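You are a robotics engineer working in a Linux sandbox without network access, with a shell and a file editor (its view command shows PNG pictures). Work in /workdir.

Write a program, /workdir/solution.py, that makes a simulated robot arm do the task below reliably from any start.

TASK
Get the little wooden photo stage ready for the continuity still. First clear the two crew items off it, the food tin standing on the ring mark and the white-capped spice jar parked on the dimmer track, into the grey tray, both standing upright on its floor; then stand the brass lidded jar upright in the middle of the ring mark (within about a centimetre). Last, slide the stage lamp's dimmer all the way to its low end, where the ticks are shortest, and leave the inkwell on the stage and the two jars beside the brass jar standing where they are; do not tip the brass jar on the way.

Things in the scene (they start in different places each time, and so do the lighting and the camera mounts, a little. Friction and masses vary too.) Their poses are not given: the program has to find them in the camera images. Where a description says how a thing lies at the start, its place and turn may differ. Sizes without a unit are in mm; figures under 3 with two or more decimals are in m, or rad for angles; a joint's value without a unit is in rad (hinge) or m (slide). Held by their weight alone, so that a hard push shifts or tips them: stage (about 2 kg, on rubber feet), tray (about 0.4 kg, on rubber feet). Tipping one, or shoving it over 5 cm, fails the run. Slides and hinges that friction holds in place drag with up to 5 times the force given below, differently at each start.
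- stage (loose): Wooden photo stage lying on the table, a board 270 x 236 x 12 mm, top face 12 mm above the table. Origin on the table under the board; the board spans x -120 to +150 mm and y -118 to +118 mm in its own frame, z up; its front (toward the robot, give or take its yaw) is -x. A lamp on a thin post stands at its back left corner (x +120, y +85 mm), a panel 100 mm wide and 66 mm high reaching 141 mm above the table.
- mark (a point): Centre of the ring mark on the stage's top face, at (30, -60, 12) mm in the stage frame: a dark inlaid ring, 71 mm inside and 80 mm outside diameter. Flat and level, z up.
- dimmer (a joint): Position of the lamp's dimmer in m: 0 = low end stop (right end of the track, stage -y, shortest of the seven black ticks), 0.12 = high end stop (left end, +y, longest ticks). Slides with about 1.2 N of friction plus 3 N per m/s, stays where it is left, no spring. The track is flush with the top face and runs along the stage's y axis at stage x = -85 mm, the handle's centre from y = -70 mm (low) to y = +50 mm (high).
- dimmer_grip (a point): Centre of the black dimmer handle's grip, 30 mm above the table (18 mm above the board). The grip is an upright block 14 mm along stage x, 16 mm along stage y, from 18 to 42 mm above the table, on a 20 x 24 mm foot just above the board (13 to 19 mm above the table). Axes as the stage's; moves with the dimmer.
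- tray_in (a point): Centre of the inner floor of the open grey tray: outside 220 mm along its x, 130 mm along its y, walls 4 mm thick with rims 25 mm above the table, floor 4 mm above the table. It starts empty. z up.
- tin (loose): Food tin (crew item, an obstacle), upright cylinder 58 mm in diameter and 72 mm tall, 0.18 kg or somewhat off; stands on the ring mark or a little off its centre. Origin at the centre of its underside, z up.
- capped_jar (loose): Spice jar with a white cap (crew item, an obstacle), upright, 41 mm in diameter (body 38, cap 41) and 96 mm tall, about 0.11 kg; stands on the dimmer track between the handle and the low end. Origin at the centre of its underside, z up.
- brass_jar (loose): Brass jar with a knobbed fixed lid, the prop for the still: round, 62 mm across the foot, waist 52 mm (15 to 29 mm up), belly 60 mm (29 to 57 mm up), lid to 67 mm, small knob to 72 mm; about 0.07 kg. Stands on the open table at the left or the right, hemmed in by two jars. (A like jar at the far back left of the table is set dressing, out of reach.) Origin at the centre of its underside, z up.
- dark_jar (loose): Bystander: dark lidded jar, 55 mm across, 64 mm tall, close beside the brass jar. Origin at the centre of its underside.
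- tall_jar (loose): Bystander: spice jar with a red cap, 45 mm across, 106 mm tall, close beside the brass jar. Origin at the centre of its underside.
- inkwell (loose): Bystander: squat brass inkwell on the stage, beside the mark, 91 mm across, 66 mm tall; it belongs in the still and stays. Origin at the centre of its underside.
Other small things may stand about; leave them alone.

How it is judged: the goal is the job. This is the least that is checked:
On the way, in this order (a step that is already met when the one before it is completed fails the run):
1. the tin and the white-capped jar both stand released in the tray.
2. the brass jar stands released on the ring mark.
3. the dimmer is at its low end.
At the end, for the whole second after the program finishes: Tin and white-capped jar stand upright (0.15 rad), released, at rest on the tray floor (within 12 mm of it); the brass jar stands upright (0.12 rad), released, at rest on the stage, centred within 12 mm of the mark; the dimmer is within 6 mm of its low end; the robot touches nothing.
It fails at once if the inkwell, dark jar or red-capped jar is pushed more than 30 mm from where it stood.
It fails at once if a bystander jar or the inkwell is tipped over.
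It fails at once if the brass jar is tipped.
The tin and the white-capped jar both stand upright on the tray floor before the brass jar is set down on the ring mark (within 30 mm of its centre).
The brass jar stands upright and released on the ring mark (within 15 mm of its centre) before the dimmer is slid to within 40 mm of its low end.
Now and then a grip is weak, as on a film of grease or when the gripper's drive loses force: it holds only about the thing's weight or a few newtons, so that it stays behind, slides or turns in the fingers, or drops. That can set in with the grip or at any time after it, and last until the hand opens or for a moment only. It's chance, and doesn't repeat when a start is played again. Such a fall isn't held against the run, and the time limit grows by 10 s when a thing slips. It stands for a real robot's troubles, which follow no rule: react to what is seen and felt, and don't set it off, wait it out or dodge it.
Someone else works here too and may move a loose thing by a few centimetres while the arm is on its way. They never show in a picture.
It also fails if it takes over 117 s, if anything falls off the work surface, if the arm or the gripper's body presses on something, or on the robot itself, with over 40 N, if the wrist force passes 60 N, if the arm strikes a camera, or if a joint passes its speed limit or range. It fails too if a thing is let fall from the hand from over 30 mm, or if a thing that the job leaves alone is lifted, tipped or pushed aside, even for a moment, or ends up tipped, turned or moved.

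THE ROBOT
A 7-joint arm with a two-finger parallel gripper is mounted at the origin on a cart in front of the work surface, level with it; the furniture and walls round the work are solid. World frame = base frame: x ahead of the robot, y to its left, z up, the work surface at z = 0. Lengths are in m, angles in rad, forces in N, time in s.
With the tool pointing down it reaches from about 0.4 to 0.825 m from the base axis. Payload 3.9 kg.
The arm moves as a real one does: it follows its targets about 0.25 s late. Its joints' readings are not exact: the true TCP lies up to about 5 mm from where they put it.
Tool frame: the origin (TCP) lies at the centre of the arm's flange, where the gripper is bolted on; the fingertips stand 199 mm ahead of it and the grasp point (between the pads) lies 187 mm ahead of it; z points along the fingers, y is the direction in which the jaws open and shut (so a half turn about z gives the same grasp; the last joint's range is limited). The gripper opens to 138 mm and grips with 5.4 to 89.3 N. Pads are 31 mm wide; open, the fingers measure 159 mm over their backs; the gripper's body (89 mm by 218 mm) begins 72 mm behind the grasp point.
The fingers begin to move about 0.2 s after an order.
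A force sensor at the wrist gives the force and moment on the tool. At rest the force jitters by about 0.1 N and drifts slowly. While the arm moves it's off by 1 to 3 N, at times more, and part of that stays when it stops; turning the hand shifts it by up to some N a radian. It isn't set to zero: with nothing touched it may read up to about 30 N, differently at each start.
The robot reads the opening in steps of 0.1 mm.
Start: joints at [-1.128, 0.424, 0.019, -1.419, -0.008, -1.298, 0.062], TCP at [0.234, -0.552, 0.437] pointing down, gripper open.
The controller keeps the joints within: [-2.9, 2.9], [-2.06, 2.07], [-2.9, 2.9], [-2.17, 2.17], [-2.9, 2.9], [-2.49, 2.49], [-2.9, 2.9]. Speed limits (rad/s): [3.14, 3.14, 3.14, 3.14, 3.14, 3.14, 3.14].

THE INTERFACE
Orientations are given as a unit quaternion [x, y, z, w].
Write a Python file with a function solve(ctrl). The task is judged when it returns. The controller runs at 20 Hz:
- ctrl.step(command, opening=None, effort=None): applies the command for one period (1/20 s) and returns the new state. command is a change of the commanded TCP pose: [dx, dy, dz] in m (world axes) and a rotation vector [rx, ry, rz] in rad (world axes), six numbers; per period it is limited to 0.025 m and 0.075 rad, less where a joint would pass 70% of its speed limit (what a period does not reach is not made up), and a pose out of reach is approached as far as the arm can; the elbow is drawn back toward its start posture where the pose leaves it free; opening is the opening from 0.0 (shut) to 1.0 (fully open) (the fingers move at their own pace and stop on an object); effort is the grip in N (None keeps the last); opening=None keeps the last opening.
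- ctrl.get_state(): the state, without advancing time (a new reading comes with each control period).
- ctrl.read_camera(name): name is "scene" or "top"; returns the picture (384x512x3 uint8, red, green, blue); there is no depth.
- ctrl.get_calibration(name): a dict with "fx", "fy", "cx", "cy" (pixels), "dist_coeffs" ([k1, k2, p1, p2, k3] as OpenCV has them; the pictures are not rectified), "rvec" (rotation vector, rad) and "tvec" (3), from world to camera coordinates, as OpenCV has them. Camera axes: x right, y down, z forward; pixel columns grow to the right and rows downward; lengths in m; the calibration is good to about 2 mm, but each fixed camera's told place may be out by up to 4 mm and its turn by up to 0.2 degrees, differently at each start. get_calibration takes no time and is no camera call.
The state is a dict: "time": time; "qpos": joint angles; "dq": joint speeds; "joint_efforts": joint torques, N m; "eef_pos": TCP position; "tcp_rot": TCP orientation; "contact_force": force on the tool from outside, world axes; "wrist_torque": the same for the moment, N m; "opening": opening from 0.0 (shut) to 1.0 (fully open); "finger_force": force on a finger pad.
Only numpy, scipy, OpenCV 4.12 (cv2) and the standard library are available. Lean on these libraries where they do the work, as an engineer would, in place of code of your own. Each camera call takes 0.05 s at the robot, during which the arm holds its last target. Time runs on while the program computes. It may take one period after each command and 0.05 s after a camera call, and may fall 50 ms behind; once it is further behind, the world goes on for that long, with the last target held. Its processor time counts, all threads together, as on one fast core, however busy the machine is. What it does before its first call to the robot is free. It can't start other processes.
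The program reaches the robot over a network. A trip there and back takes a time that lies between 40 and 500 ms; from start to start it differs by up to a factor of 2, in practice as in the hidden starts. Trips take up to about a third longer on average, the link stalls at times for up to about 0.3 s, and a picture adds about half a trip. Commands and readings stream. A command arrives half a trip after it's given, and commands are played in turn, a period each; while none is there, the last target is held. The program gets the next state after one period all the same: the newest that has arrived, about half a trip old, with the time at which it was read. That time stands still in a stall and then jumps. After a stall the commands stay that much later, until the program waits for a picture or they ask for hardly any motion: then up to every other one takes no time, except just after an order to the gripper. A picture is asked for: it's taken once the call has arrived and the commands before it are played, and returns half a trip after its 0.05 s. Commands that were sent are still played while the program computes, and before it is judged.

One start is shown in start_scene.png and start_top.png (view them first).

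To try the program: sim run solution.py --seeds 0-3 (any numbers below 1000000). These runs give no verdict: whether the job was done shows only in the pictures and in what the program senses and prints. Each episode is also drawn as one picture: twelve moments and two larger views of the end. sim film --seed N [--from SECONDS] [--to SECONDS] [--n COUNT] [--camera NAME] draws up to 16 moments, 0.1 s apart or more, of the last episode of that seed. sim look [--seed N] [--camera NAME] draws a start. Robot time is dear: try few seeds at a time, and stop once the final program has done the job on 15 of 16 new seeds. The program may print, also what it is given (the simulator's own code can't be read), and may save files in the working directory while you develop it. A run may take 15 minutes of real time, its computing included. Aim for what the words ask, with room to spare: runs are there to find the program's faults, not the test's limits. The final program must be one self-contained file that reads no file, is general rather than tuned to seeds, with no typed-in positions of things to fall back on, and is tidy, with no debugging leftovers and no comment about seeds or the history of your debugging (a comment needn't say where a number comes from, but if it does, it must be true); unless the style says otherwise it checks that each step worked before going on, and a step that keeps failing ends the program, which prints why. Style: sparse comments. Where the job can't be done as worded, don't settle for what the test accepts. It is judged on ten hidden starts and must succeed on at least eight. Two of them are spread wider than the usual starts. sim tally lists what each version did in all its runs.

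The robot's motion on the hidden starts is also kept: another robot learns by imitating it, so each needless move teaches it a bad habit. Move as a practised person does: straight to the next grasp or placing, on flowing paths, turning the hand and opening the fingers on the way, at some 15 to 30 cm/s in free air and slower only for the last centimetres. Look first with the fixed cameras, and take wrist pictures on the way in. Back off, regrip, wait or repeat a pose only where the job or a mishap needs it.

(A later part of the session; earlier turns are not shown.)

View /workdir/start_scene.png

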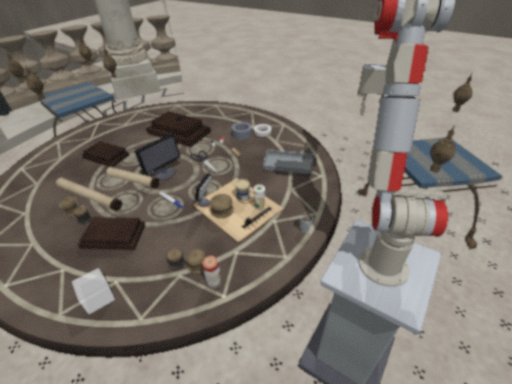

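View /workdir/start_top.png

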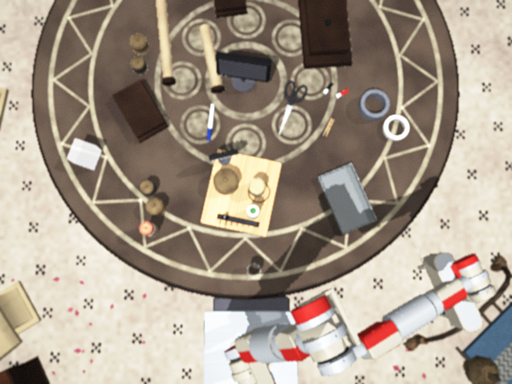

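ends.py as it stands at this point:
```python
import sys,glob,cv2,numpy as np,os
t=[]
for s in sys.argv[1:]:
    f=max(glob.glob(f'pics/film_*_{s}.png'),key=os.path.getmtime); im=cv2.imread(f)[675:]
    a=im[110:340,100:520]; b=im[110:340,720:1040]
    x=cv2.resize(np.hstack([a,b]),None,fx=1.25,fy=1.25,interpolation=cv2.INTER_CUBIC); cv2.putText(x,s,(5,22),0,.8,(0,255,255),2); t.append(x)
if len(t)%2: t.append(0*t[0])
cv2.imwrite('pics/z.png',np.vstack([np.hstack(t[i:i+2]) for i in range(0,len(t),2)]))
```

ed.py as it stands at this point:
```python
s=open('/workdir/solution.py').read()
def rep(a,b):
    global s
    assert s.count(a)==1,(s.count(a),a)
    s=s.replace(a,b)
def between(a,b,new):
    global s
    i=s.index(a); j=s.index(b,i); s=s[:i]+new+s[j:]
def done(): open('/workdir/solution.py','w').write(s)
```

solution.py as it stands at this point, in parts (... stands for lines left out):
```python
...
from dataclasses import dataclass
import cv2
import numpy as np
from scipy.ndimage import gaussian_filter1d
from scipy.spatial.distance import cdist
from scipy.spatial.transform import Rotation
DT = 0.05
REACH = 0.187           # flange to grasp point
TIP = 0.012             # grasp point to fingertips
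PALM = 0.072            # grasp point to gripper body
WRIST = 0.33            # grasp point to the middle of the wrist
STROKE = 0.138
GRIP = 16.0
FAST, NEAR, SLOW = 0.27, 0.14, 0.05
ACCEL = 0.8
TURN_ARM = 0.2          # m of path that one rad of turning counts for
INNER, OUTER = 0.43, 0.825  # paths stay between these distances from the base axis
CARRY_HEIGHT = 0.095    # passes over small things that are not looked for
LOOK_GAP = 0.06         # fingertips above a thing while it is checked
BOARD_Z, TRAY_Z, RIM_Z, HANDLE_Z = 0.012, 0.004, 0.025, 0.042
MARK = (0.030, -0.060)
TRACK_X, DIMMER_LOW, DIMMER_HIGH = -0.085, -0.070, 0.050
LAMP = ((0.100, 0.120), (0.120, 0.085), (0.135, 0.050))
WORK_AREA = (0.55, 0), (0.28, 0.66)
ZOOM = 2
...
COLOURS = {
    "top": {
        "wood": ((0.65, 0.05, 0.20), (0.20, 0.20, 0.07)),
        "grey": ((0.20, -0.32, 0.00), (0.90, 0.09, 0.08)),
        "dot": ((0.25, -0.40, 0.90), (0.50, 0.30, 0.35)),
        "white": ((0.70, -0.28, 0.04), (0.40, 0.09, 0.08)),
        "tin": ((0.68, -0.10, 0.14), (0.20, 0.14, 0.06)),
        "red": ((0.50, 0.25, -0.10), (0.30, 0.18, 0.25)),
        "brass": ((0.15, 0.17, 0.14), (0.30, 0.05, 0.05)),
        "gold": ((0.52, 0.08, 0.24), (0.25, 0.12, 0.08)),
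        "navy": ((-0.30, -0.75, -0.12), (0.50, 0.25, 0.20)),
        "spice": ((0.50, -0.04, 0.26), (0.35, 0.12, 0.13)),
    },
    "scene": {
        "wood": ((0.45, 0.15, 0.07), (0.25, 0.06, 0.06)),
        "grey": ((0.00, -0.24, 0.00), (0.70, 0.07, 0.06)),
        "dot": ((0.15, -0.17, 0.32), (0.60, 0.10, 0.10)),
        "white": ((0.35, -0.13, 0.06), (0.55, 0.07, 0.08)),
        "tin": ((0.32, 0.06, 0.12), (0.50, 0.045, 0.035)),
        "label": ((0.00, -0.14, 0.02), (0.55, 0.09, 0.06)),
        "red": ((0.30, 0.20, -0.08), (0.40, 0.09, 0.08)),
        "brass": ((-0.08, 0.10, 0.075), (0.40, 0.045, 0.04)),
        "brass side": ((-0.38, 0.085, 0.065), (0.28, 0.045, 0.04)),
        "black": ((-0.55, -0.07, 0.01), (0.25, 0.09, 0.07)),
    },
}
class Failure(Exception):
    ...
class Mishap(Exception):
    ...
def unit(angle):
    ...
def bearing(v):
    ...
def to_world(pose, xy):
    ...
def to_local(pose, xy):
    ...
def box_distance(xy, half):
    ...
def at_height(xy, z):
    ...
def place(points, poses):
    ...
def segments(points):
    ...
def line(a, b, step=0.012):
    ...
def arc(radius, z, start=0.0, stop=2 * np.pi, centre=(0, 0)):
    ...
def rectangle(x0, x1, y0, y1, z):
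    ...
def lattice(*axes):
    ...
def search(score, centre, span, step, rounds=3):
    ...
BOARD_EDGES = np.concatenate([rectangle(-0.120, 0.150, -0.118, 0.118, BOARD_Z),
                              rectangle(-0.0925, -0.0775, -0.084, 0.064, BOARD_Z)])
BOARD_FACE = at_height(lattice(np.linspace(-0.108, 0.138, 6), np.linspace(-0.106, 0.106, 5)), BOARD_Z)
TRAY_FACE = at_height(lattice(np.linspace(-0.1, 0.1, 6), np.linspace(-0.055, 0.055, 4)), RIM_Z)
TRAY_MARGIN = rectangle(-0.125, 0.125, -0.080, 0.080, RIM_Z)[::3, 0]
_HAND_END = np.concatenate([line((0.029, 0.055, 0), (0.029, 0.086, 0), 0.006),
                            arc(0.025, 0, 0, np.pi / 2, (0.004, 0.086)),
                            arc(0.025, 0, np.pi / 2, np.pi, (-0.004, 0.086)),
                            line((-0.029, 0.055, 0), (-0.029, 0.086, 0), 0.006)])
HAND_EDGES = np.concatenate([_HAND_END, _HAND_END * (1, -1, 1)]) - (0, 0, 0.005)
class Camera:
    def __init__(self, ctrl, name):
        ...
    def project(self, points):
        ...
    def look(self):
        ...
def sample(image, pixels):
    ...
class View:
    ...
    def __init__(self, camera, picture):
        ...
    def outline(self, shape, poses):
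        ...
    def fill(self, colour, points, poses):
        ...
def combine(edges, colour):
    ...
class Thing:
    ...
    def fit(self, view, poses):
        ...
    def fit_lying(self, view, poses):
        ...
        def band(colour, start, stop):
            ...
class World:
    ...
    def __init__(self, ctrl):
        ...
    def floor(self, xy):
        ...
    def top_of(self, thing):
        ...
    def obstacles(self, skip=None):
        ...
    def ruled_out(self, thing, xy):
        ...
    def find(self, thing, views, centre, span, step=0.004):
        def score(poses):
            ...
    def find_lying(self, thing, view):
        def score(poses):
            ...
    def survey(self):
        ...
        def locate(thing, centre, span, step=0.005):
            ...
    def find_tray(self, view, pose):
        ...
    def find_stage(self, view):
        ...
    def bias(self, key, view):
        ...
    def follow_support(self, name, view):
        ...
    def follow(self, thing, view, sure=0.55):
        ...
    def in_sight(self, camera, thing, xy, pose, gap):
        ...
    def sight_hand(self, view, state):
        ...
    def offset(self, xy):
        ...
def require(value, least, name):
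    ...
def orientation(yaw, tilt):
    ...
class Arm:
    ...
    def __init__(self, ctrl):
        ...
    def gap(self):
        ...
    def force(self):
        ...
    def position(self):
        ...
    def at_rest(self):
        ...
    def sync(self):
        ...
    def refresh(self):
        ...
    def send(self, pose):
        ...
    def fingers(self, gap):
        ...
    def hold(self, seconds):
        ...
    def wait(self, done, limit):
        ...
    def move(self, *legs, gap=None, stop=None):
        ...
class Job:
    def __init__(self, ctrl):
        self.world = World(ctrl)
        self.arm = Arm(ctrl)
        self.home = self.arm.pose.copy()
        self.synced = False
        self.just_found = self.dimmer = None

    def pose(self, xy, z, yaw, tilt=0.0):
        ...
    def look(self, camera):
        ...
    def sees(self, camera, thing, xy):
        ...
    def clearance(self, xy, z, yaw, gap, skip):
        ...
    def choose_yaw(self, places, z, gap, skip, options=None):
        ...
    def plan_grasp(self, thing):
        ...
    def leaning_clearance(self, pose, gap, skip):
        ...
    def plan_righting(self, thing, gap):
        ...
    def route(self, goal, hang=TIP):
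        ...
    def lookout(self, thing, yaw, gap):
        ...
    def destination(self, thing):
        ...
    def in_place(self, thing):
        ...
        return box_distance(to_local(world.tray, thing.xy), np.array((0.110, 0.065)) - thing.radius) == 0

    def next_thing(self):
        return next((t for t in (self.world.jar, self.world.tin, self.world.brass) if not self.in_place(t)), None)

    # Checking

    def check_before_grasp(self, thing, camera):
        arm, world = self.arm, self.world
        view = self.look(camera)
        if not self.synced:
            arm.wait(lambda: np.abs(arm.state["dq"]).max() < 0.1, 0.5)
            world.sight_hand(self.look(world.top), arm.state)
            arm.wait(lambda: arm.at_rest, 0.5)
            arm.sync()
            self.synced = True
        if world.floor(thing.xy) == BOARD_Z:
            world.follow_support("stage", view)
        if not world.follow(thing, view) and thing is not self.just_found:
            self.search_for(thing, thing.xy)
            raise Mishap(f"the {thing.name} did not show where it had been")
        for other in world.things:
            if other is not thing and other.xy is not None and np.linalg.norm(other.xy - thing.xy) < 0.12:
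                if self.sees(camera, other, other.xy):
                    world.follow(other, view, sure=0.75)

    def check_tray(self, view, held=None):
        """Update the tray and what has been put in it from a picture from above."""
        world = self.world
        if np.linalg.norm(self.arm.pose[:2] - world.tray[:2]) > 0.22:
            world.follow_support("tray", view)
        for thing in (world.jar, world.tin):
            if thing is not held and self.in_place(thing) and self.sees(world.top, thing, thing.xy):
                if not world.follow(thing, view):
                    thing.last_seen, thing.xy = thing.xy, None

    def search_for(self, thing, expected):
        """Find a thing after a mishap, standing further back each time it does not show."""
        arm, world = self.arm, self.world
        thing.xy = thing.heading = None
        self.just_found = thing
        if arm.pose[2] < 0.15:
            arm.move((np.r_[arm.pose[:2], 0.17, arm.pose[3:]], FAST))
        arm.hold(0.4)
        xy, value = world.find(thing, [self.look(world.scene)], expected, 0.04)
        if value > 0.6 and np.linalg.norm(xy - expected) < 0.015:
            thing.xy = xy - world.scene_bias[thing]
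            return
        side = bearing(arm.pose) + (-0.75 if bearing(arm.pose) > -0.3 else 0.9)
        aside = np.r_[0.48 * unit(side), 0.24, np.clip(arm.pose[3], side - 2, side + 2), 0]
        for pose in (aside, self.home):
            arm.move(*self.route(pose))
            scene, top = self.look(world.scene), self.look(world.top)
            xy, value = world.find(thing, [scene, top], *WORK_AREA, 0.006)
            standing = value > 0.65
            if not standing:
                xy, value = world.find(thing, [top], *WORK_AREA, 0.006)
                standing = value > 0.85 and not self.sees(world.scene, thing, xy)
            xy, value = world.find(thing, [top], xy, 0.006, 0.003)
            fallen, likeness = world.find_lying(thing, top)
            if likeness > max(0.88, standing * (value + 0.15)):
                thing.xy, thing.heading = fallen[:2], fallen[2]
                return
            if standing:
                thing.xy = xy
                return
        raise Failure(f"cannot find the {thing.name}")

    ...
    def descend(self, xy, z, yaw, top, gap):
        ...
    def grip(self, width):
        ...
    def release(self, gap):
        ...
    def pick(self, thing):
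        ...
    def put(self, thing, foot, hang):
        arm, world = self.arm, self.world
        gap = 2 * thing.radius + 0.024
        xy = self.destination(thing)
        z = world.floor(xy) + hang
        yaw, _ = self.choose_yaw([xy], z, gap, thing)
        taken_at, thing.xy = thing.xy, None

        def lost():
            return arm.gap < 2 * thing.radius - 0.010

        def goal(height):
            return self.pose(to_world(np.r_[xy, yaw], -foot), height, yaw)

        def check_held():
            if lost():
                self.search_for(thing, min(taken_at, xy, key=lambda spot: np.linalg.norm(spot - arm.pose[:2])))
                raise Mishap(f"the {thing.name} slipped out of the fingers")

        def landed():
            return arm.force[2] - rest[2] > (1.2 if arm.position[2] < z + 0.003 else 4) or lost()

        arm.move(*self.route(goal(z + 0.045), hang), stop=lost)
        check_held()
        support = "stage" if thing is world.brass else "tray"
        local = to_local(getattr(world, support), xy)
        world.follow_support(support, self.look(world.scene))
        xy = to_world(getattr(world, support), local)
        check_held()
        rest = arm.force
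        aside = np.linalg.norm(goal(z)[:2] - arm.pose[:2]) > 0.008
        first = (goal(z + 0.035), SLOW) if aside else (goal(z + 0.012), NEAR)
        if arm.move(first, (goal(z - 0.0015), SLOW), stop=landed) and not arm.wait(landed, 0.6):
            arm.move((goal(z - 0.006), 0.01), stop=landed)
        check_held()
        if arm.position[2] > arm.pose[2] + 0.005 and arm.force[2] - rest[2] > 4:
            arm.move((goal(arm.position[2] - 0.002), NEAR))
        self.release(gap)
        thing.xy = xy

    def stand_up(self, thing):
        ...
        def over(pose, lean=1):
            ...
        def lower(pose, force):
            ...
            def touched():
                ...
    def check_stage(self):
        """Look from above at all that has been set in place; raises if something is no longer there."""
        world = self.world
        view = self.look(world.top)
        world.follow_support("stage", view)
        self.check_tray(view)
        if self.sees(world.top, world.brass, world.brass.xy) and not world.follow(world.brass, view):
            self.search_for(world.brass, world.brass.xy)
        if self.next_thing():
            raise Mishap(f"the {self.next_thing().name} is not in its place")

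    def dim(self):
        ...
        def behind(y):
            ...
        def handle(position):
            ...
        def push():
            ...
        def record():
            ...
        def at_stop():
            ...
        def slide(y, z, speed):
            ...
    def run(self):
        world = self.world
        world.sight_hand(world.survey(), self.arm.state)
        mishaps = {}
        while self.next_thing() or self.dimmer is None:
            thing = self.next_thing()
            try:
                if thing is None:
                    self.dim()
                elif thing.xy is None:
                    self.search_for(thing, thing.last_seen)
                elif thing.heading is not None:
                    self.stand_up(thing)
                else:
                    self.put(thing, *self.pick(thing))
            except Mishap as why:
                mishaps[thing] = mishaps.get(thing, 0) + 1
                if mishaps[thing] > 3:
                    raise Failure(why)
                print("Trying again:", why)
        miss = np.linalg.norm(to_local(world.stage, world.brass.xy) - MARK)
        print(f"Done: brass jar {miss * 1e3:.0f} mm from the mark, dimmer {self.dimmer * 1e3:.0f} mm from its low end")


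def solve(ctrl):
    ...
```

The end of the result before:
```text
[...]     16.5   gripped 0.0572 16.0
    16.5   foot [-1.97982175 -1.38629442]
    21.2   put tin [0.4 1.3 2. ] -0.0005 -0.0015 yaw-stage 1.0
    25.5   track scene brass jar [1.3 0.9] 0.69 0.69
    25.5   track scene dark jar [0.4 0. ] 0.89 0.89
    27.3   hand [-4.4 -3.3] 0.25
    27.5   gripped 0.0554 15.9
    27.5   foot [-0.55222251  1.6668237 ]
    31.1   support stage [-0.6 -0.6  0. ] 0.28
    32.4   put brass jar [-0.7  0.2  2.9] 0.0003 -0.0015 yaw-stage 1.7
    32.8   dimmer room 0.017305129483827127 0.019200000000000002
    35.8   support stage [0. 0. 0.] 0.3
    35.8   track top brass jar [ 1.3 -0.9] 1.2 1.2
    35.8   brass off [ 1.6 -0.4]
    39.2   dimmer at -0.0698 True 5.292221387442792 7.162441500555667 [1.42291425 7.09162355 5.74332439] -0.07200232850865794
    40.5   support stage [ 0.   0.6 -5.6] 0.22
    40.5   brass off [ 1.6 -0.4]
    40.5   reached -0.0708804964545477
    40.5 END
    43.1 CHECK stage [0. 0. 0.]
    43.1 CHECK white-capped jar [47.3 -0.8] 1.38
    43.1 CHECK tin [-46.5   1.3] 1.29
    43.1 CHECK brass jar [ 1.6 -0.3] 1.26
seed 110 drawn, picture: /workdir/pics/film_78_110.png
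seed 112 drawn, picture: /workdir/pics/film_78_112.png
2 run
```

```bash
cd /workdir && python3 - <<'EOF'
import cv2,numpy as np
t=[]
for f in ('76_110','78_110','76_111'):
    im=cv2.imread(f'pics/film_{f}.png')[675:]
    x0=230 if '110' in f else 290
    t.append(cv2.resize(np.vstack([im[150:250,x0:x0+100], im[180:280,820+(x0-230)//3:920+(x0-230)//3]]),None,fx=5,fy=5,interpolation=cv2.INTER_CUBIC))
cv2.imwrite('pics/z.png',np.hstack(t))
EOF
sim tally | tail -1
```

View /workdir/pics/z.png

```text
version 18, solution.py as it stands: 11 runs, on seeds 103-113; peak wrist force 29 N, highest fall 0 mm, largest shift of a thing to be left alone 2 mm
```

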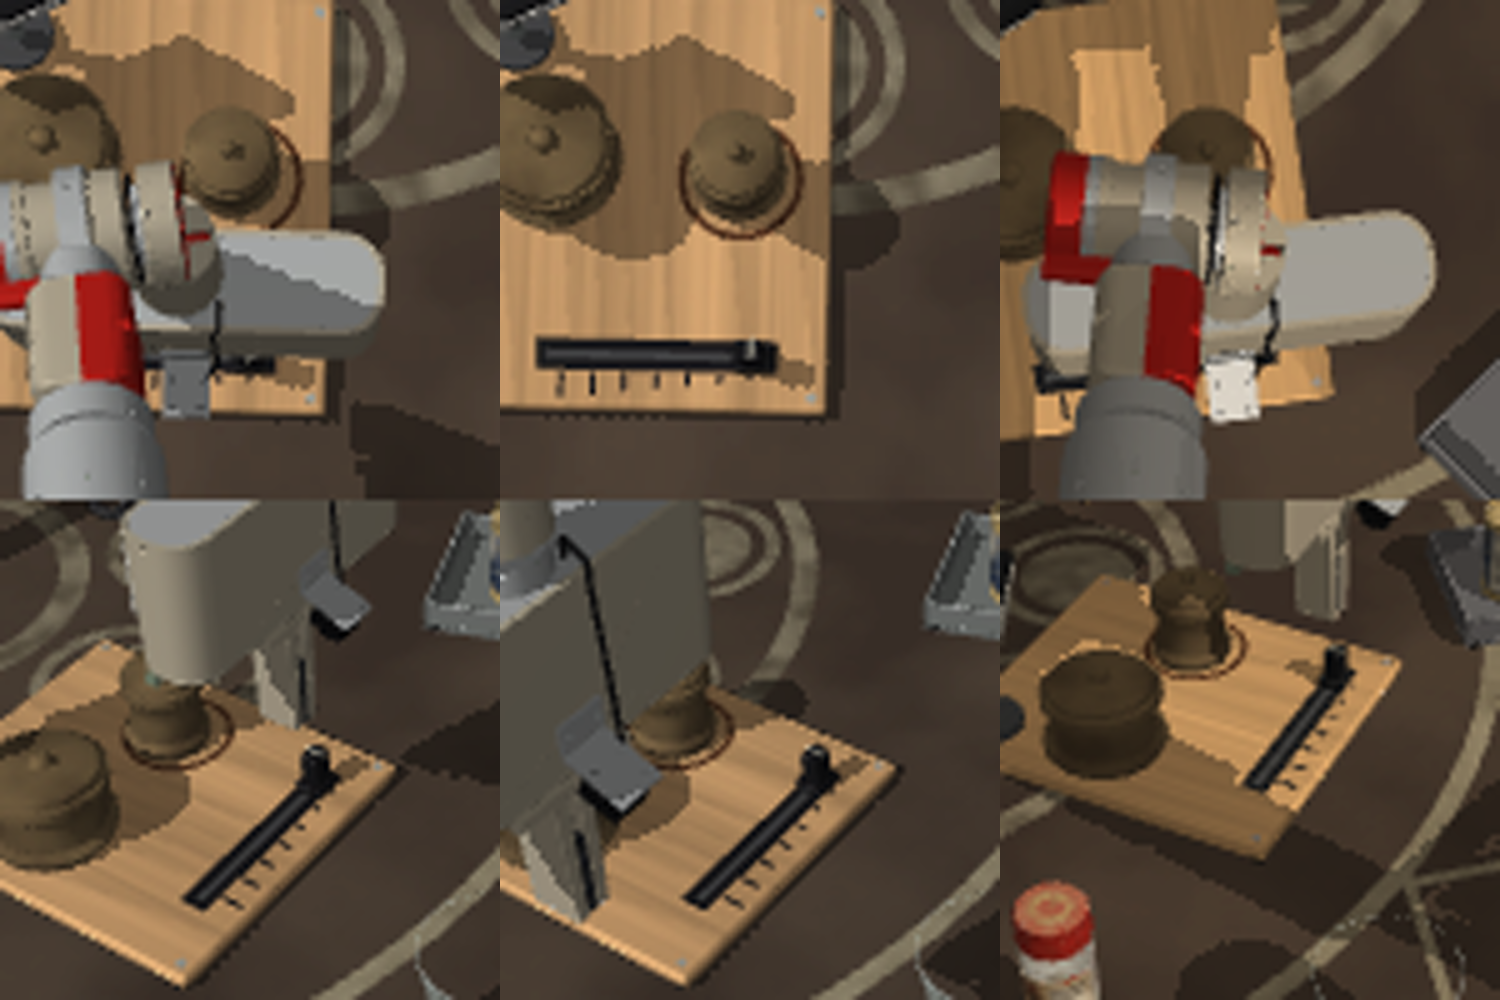

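```bash
cd /workdir && cat > lat.py <<'EOF'
import pickle,numpy as np
from scipy.spatial.transform import Rotation as R
for sd in (2,3,4,5,6,7,8,9,12,13,14,15,16,17,103,110,112):
    d=pickle.load(open(f'data/r{sd}.pkl','rb')); L=d['log']
    cum=np.cumsum([c[:3] for c,*_ in L],0)
    g=np.array([s['eef_pos']+R.from_quat(s['tcp_rot']).apply([0,0,.187]) for *_,s in L])
    ff=np.array([s['finger_force'] for *_,s in L]); op=np.array([o for _,o,_,_ in L])
    ev=[]
    for i in range(1,len(L)):
        if ff[i]>8 and ff[i-1]<=8 and L[i][3]['opening']>.2: ev.append(('g',i))
        if op[i]>0 and op[i-1]==0 and ff[i]>8 and L[i][3]['opening']>.2: ev.append(('r',i+3))
    e0=(g-cum)[ev[0][1]]
    print(sd,' '.join(k+str(((g-cum)[i]-e0)[:2].__mul__(1e3).round(1)) for k,i in ev))
EOF
python3 lat.py
```

```text
2 g[0. 0.] r[0.5 0. ] g[ 1.2 -0.1] r[ 0.5 -0. ] g[ 0.5 -0.2] r[ 0.4 -0.2]
3 g[0. 0.] r[1.  0.1] g[ 0.7 -0.2] r[ 0.6 -0.2] g[ 0.9 -0.1] r[0.7 0.2]
4 g[0. 0.] r[1.1 0.3] g[ 0.3 -0.1] r[0.7 0. ] g[0.6 0.1] r[ 1.4 -0.2]
5 g[0. 0.] r[-0.1 -0.1] g[1. 0.] r[ 63.9 125.5] g[ 0.8 -0.2] r[ 0.2 -0. ] g[-0.1  0.1] r[0.1 0.1]
6 g[0. 0.] r[ 0.6 -0.1] g[ 1.4 -0. ] r[ 0.4 -0.7] g[0.9 0.1] g[0.8 0. ] r[-79.7 116.3] g[ 0.2 -0.7] r[ 0.6 -0. ]
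7 g[0. 0.] g[0.7 0.1] r[0.9 0.1] g[1.2 0.3] r[1.2 0.3] g[1.3 0.2] r[0.8 0. ] g[1.2 0.7] r[1.3 0.6] g[ 0.8 -0.1] r[ 0.6 -1.3]
8 g[0. 0.] r[0.6 0.4] g[0.5 0.1] r[ 0.2 -0.1] g[-1.6 -0.5]
9 g[0. 0.] r[ 0.2 -1.1] g[ 0.8 -0.9] r[ 0.2 -1. ] g[-4.6  2.7] r[ 0.1 -1.8]
12 g[0. 0.] r[0.8 0.2] g[1.6 0.4] r[1.1 0.4] g[1.1 0. ] r[0.8 0.2]
13 g[0. 0.] r[0.6 0.1] g[ 0.4 -0. ] r[0.6 0.1] g[0.6 0.2] r[ 0.5 -0.1]
14 g[0. 0.] r[ 0.2 -0.4] g[ 0.4 -0.1] r[-0.  -0.7] g[-0.  -0.1] r[ 0.5 -0.2]
15 g[0. 0.] r[ 0.4 -0.4] g[ 1.3 -0.1] g[-3.5  8.8] r[0.9 0.7] g[0.3 0. ] r[ 0.3 -0.1]
16 g[0. 0.] r[-1.3  2.5] g[1.5 0. ] r[0.3 0.1] g[-0.3 -0.7] r[-0.2 -0.4]
17 g[0. 0.] r[-0. -0.] g[0.9 0.2] r[0.7 0.2] g[1.6 0.3] r[1.6 0.3] g[1.6 0.3] r[1.  0.1] g[-3.4  3.9] r[-0.9  0.8] g[0.8 0. ] r[ 0.7 -0. ]
103 g[0. 0.] r[ 0.8 -0.1] g[ 0.6 -0. ] r[ 0.3 -0.6] g[0.7 0. ] r[ 0.6 -0.3]
110 g[0. 0.] r[ 0.4 -0.6] g[0.8 0.2] r[-0.1 -0.8] g[-0.4 -1.2] r[ 0.1 -0.2]
112 g[0. 0.] r[ 0.8 -0. ] g[-0.1  3.4] r[ 0.4 -0.1] g[ 0.2 -0.2] r[ 0.5 -0.6]
```

```bash
cd /workdir && cmp solution.py v6.py && sim run solution.py --seeds 114-119; python3 ends.py 114 115 116 117 118 119; sim tally | tail -2
```

View /workdir/pics/z.png

```text
seed 114: ran (40.03 s, 0.72 s of it while the program computed)
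  peaks (forces smoothed over 0.04 s; joint_speed as a share of its limit): {'wrist_N': 14.62, 'joint_speed': 0.29}
  printed:
    Done: brass jar 3 mm from the mark, dimmer -1 mm from its low end
seed 115: ran (47.44 s, 0.72 s of it while the program computed)
  peaks (forces smoothed over 0.04 s; joint_speed as a share of its limit): {'wrist_N': 13.37, 'joint_speed': 0.35}
  printed:
    Done: brass jar 1 mm from the mark, dimmer -1 mm from its low end
seed 116: ran (46.91 s, 0.56 s of it while the program computed)
  peaks (forces smoothed over 0.04 s; joint_speed as a share of its limit): {'wrist_N': 16.08, 'joint_speed': 0.32}
  printed:
    Done: brass jar 5 mm from the mark, dimmer -0 mm from its low end
seed 117: ran (75.63 s, 1.4 s of it while the program computed)
  peaks (forces smoothed over 0.04 s; joint_speed as a share of its limit): {'wrist_N': 16.1, 'joint_speed': 0.33}; upsets: ['tray was moved 29 mm at 8.5 s']
  printed:
    Trying again: the tin is not in its place
    Trying again: the tin is not in its place
    Trying again: the tin is not in its place
    Stopped: the tin is not in its place
seed 118: ran (45.54 s, 0.74 s of it while the program computed)
  peaks (forces smoothed over 0.04 s; joint_speed as a share of its limit): {'wrist_N': 11.14, 'joint_speed': 0.34}; upsets: ['tray was moved 15 mm at 9.5 s']
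  printed:
    Done: brass jar 3 mm from the mark, dimmer -1 mm from its low end
seed 119: ran (46.53 s, 0.67 s of it while the program computed)
  peaks (forces smoothed over 0.04 s; joint_speed as a share of its limit): {'wrist_N': 8.89, 'joint_speed': 0.21}; upsets: ['tray was moved 27 mm at 10.2 s']
  printed:
    Done: brass jar 3 mm from the mark, dimmer -0 mm from its low end
seed 114 drawn, picture: /workdir/pics/film_84_114.png
seed 115 drawn, picture: /workdir/pics/film_84_115.png
seed 116 drawn, picture: /workdir/pics/film_84_116.png
seed 117 drawn, picture: /workdir/pics/film_84_117.png
seed 118 drawn, picture: /workdir/pics/film_84_118.png
seed 119 drawn, picture: /workdir/pics/film_84_119.png
6 run
version 17, dev.py: 3 runs, on seeds 103,110,112; peak wrist force 12 N, highest fall 0 mm, largest shift of a thing to be left alone 1 mm
version 18, solution.py as it stands: 17 runs, on seeds 103-119; peak wrist force 29 N, highest fall 0 mm, largest shift of a thing to be left alone 2 mm
```

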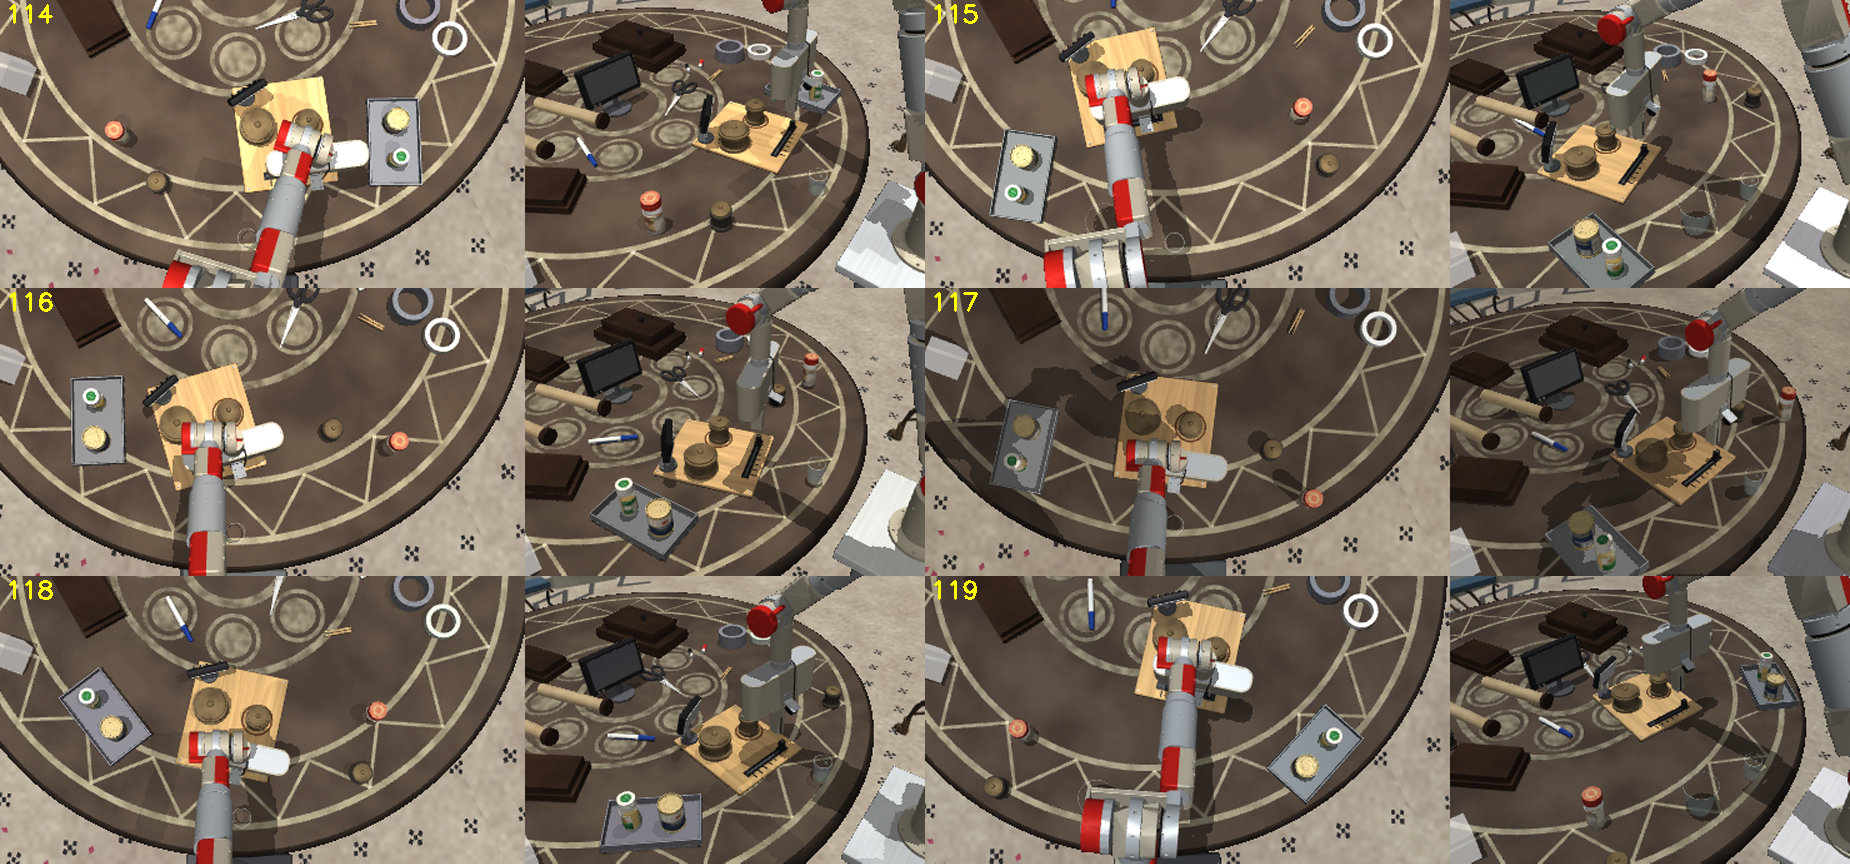

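```bash
cd /workdir && python3 - <<'EOF'
from ed import *
rep('''        self.just_found = self.dimmer = None
''','''        self.confirmed = set()
        self.dimmer = None
''')
rep('''        self.just_found = thing
''','''        self.confirmed.add(thing)
''')
rep('''        if not world.follow(thing, view) and thing is not self.just_found:
''','''        if not self.confirm(thing, view):
''')
rep('''    def check_before_grasp(self''','''    def confirm(self, thing, view):
        """Shadows can hide a thing, so one sighting by either camera since it was last handled is enough."""
        world = self.world
        if world.follow(thing, view) or thing in self.confirmed or world.follow(thing, self.look(world.scene)):
            self.confirmed.add(thing)
        return thing in self.confirmed

    def check_before_grasp(self''')
rep('''                if not world.follow(thing, view):
                    thing.last_seen''','''                if not self.confirm(thing, view):
                    thing.last_seen''')
rep('''and not world.follow(world.brass, view):''','''and not self.confirm(world.brass, view):''')
rep('''        taken_at, thing.xy = thing.xy, None
''','''        taken_at, thing.xy = thing.xy, None
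        self.confirmed -= {thing} if thing is world.brass else {world.jar, world.tin}
''')
rep('''        print(f"Done: brass jar {miss * 1e3:.0f} mm from the mark, dimmer {self.dimmer * 1e3:.0f} mm from its low end")''',
'''        print(f"Done: brass jar {miss * 1e3:.0f} mm off the mark, dimmer at {round(self.dimmer * 1e3)} mm")''')
done()
EOF
sed -n '/# Checking/,/# Acting/p' solution.py; sim run solution.py --seeds 117,200-204
```

```text
    # Checking

    def confirm(self, thing, view):
        """Shadows can hide a thing, so one sighting by either camera since it was last handled is enough."""
        world = self.world
        if world.follow(thing, view) or thing in self.confirmed or world.follow(thing, self.look(world.scene)):
            self.confirmed.add(thing)
        return thing in self.confirmed

    def check_before_grasp(self, thing, camera):
        arm, world = self.arm, self.world
        view = self.look(camera)
        if not self.synced:
            arm.wait(lambda: np.abs(arm.state["dq"]).max() < 0.1, 0.5)
            world.sight_hand(self.look(world.top), arm.state)
            arm.wait(lambda: arm.at_rest, 0.5)
            arm.sync()
            self.synced = True
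        if world.floor(thing.xy) == BOARD_Z:
            world.follow_support("stage", view)
        if not self.confirm(thing, view):
            self.search_for(thing, thing.xy)
            raise Mishap(f"the {thing.name} did not show where it had been")
        for other in world.things:
            if other is not thing and other.xy is not None and np.linalg.norm(other.xy - thing.xy) < 0.12:
                if self.sees(camera, other, other.xy):
                    world.follow(other, view, sure=0.75)

    def check_tray(self, view, held=None):
        """Update the tray and what has been put in it from a picture from above."""
        world = self.world
        if np.linalg.norm(self.arm.pose[:2] - world.tray[:2]) > 0.22:
            world.follow_support("tray", view)
        for thing in (world.jar, world.tin):
            if thing is not held and self.in_place(thing) and self.sees(world.top, thing, thing.xy):
                if not self.confirm(thing, view):
                    thing.last_seen, thing.xy = thing.xy, None

    def search_for(self, thing, expected):
        """Find a thing after a mishap, standing further back each time it does not show."""
        arm, world = self.arm, self.world
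        thing.xy = thing.heading = None
        self.confirmed.add(thing)
        if arm.pose[2] < 0.15:
            arm.move((np.r_[arm.pose[:2], 0.17, arm.pose[3:]], FAST))
        arm.hold(0.4)
        xy, value = world.find(thing, [self.look(world.scene)], expected, 0.04)
        if value > 0.6 and np.linalg.norm(xy - expected) < 0.015:
            thing.xy = xy - world.scene_bias[thing]
            return
        side = bearing(arm.pose) + (-0.75 if bearing(arm.pose) > -0.3 else 0.9)
        aside = np.r_[0.48 * unit(side), 0.24, np.clip(arm.pose[3], side - 2, side + 2), 0]
        for pose in (aside, self.home):
            arm.move(*self.route(pose))
            scene, top = self.look(world.scene), self.look(world.top)
            xy, value = world.find(thing, [scene, top], *WORK_AREA, 0.006)
            standing = value > 0.65
            if not standing:
                xy, value = world.find(thing, [top], *WORK_AREA, 0.006)
                standing = value > 0.85 and not self.sees(world.scene, thing, xy)
            xy, value = world.find(thing, [top], xy, 0.006, 0.003)
            fallen, likeness = world.find_lying(thing, top)
            if likeness > max(0.88, standing * (value + 0.15)):
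                thing.xy, thing.heading = fallen[:2], fallen[2]
                return
            if standing:
                thing.xy = xy
                return
        raise Failure(f"cannot find the {thing.name}")

    # Acting
seed 117: ran (45.23 s, 0.65 s of it while the program computed)
  peaks (forces smoothed over 0.04 s; joint_speed as a share of its limit): {'wrist_N': 16.98, 'joint_speed': 0.33}; upsets: ['tray was moved 29 mm at 8.5 s']
  printed:
    Done: brass jar 3 mm off the mark, dimmer at -2 mm
seed 200: ran (45.98 s, 0.6 s of it while the program computed)
  peaks (forces smoothed over 0.04 s; joint_speed as a share of its limit): {'wrist_N': 11.98, 'joint_speed': 0.32}
  printed:
    Done: brass jar 5 mm off the mark, dimmer at 3 mm
seed 201: ran (40.83 s, 0.67 s of it while the program computed)
  peaks (forces smoothed over 0.04 s; joint_speed as a share of its limit): {'wrist_N': 11.23, 'joint_speed': 0.24}
  printed:
    Done: brass jar 4 mm off the mark, dimmer at -1 mm
seed 202: ran (41.1 s, 0.66 s of it while the program computed)
  peaks (forces smoothed over 0.04 s; joint_speed as a share of its limit): {'wrist_N': 8.99, 'joint_speed': 0.27}
  printed:
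    Done: brass jar 3 mm off the mark, dimmer at -1 mm
seed 203: ran (41.08 s, 0.62 s of it while the program computed)
  peaks (forces smoothed over 0.04 s; joint_speed as a share of its limit): {'wrist_N': 9.24, 'joint_speed': 0.26}; upsets: ['tray was moved 23 mm at 6.2 s']
  printed:
    Done: brass jar 3 mm off the mark, dimmer at 0 mm
seed 204: ran (42.91 s, 0.65 s of it while the program computed)
  peaks (forces smoothed over 0.04 s; joint_speed as a share of its limit): {'wrist_N': 10.04, 'joint_speed': 0.27}
  printed:
    Done: brass jar 3 mm off the mark, dimmer at 0 mm
seed 117 drawn, picture: /workdir/pics/film_90_117.png
seed 200 drawn, picture: /workdir/pics/film_90_200.png
seed 201 drawn, picture: /workdir/pics/film_90_201.png
seed 202 drawn, picture: /workdir/pics/film_90_202.png
seed 203 drawn, picture: /workdir/pics/film_90_203.png
seed 204 drawn, picture: /workdir/pics/film_90_204.png
6 run
```

```bash
cd /workdir && sim run solution.py --seeds 205-210 | grep -v drawn; python3 ends.py 117 200 201 202 203 204 205 206 207 208
```

View /workdir/pics/z.png

```text
seed 205: ran (2.18 s, 0.18 s of it while the program computed)
  peaks (forces smoothed over 0.04 s; joint_speed as a share of its limit): {'wrist_N': 0.18, 'joint_speed': 0.0}
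  printed:
    Stopped: cannot find the tin in the pictures
seed 206: ran (44.58 s, 0.54 s of it while the program computed)
  peaks (forces smoothed over 0.04 s; joint_speed as a share of its limit): {'wrist_N': 19.39, 'joint_speed': 0.25}; upsets: ['tray was moved 22 mm at 9.3 s']
  printed:
    Done: brass jar 3 mm off the mark, dimmer at 1 mm
seed 207: ran (52.41 s, 0.82 s of it while the program computed)
  peaks (forces smoothed over 0.04 s; joint_speed as a share of its limit): {'wrist_N': 13.77, 'joint_speed': 0.33}; upsets: ['tray was moved 16 mm at 8.2 s']
  printed:
    Trying again: the brass jar is not in its place
    Done: brass jar 7 mm off the mark, dimmer at -1 mm
seed 208: ran (45.79 s, 0.49 s of it while the program computed)
  peaks (forces smoothed over 0.04 s; joint_speed as a share of its limit): {'wrist_N': 11.7, 'joint_speed': 0.29}
  printed:
    Done: brass jar 1 mm off the mark, dimmer at -2 mm
seed 209: ran (41.85 s, 0.7 s of it while the program computed)
  peaks (forces smoothed over 0.04 s; joint_speed as a share of its limit): {'wrist_N': 9.84, 'joint_speed': 0.31}
  printed:
    Done: brass jar 4 mm off the mark, dimmer at 1 mm
seed 210: ran (54.38 s, 0.69 s of it while the program computed)
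  peaks (forces smoothed over 0.04 s; joint_speed as a share of its limit): {'wrist_N': 11.8, 'joint_speed': 0.26}; upsets: ['tray was moved 23 mm at 8.9 s']
  printed:
    Trying again: an item is no longer standing in the tray
    Trying again: an item is no longer standing in the tray
    Done: brass jar 0 mm off the mark, dimmer at 1 mm
6 run
Traceback (most recent call last):
  File "/workdir/ends.py", line 4, in <module>
    f=max(glob.glob(f'pics/film_*_{s}.png'),key=os.path.getmtime); im=cv2.imread(f)[675:]
ValueError: max() iterable argument is empty
```

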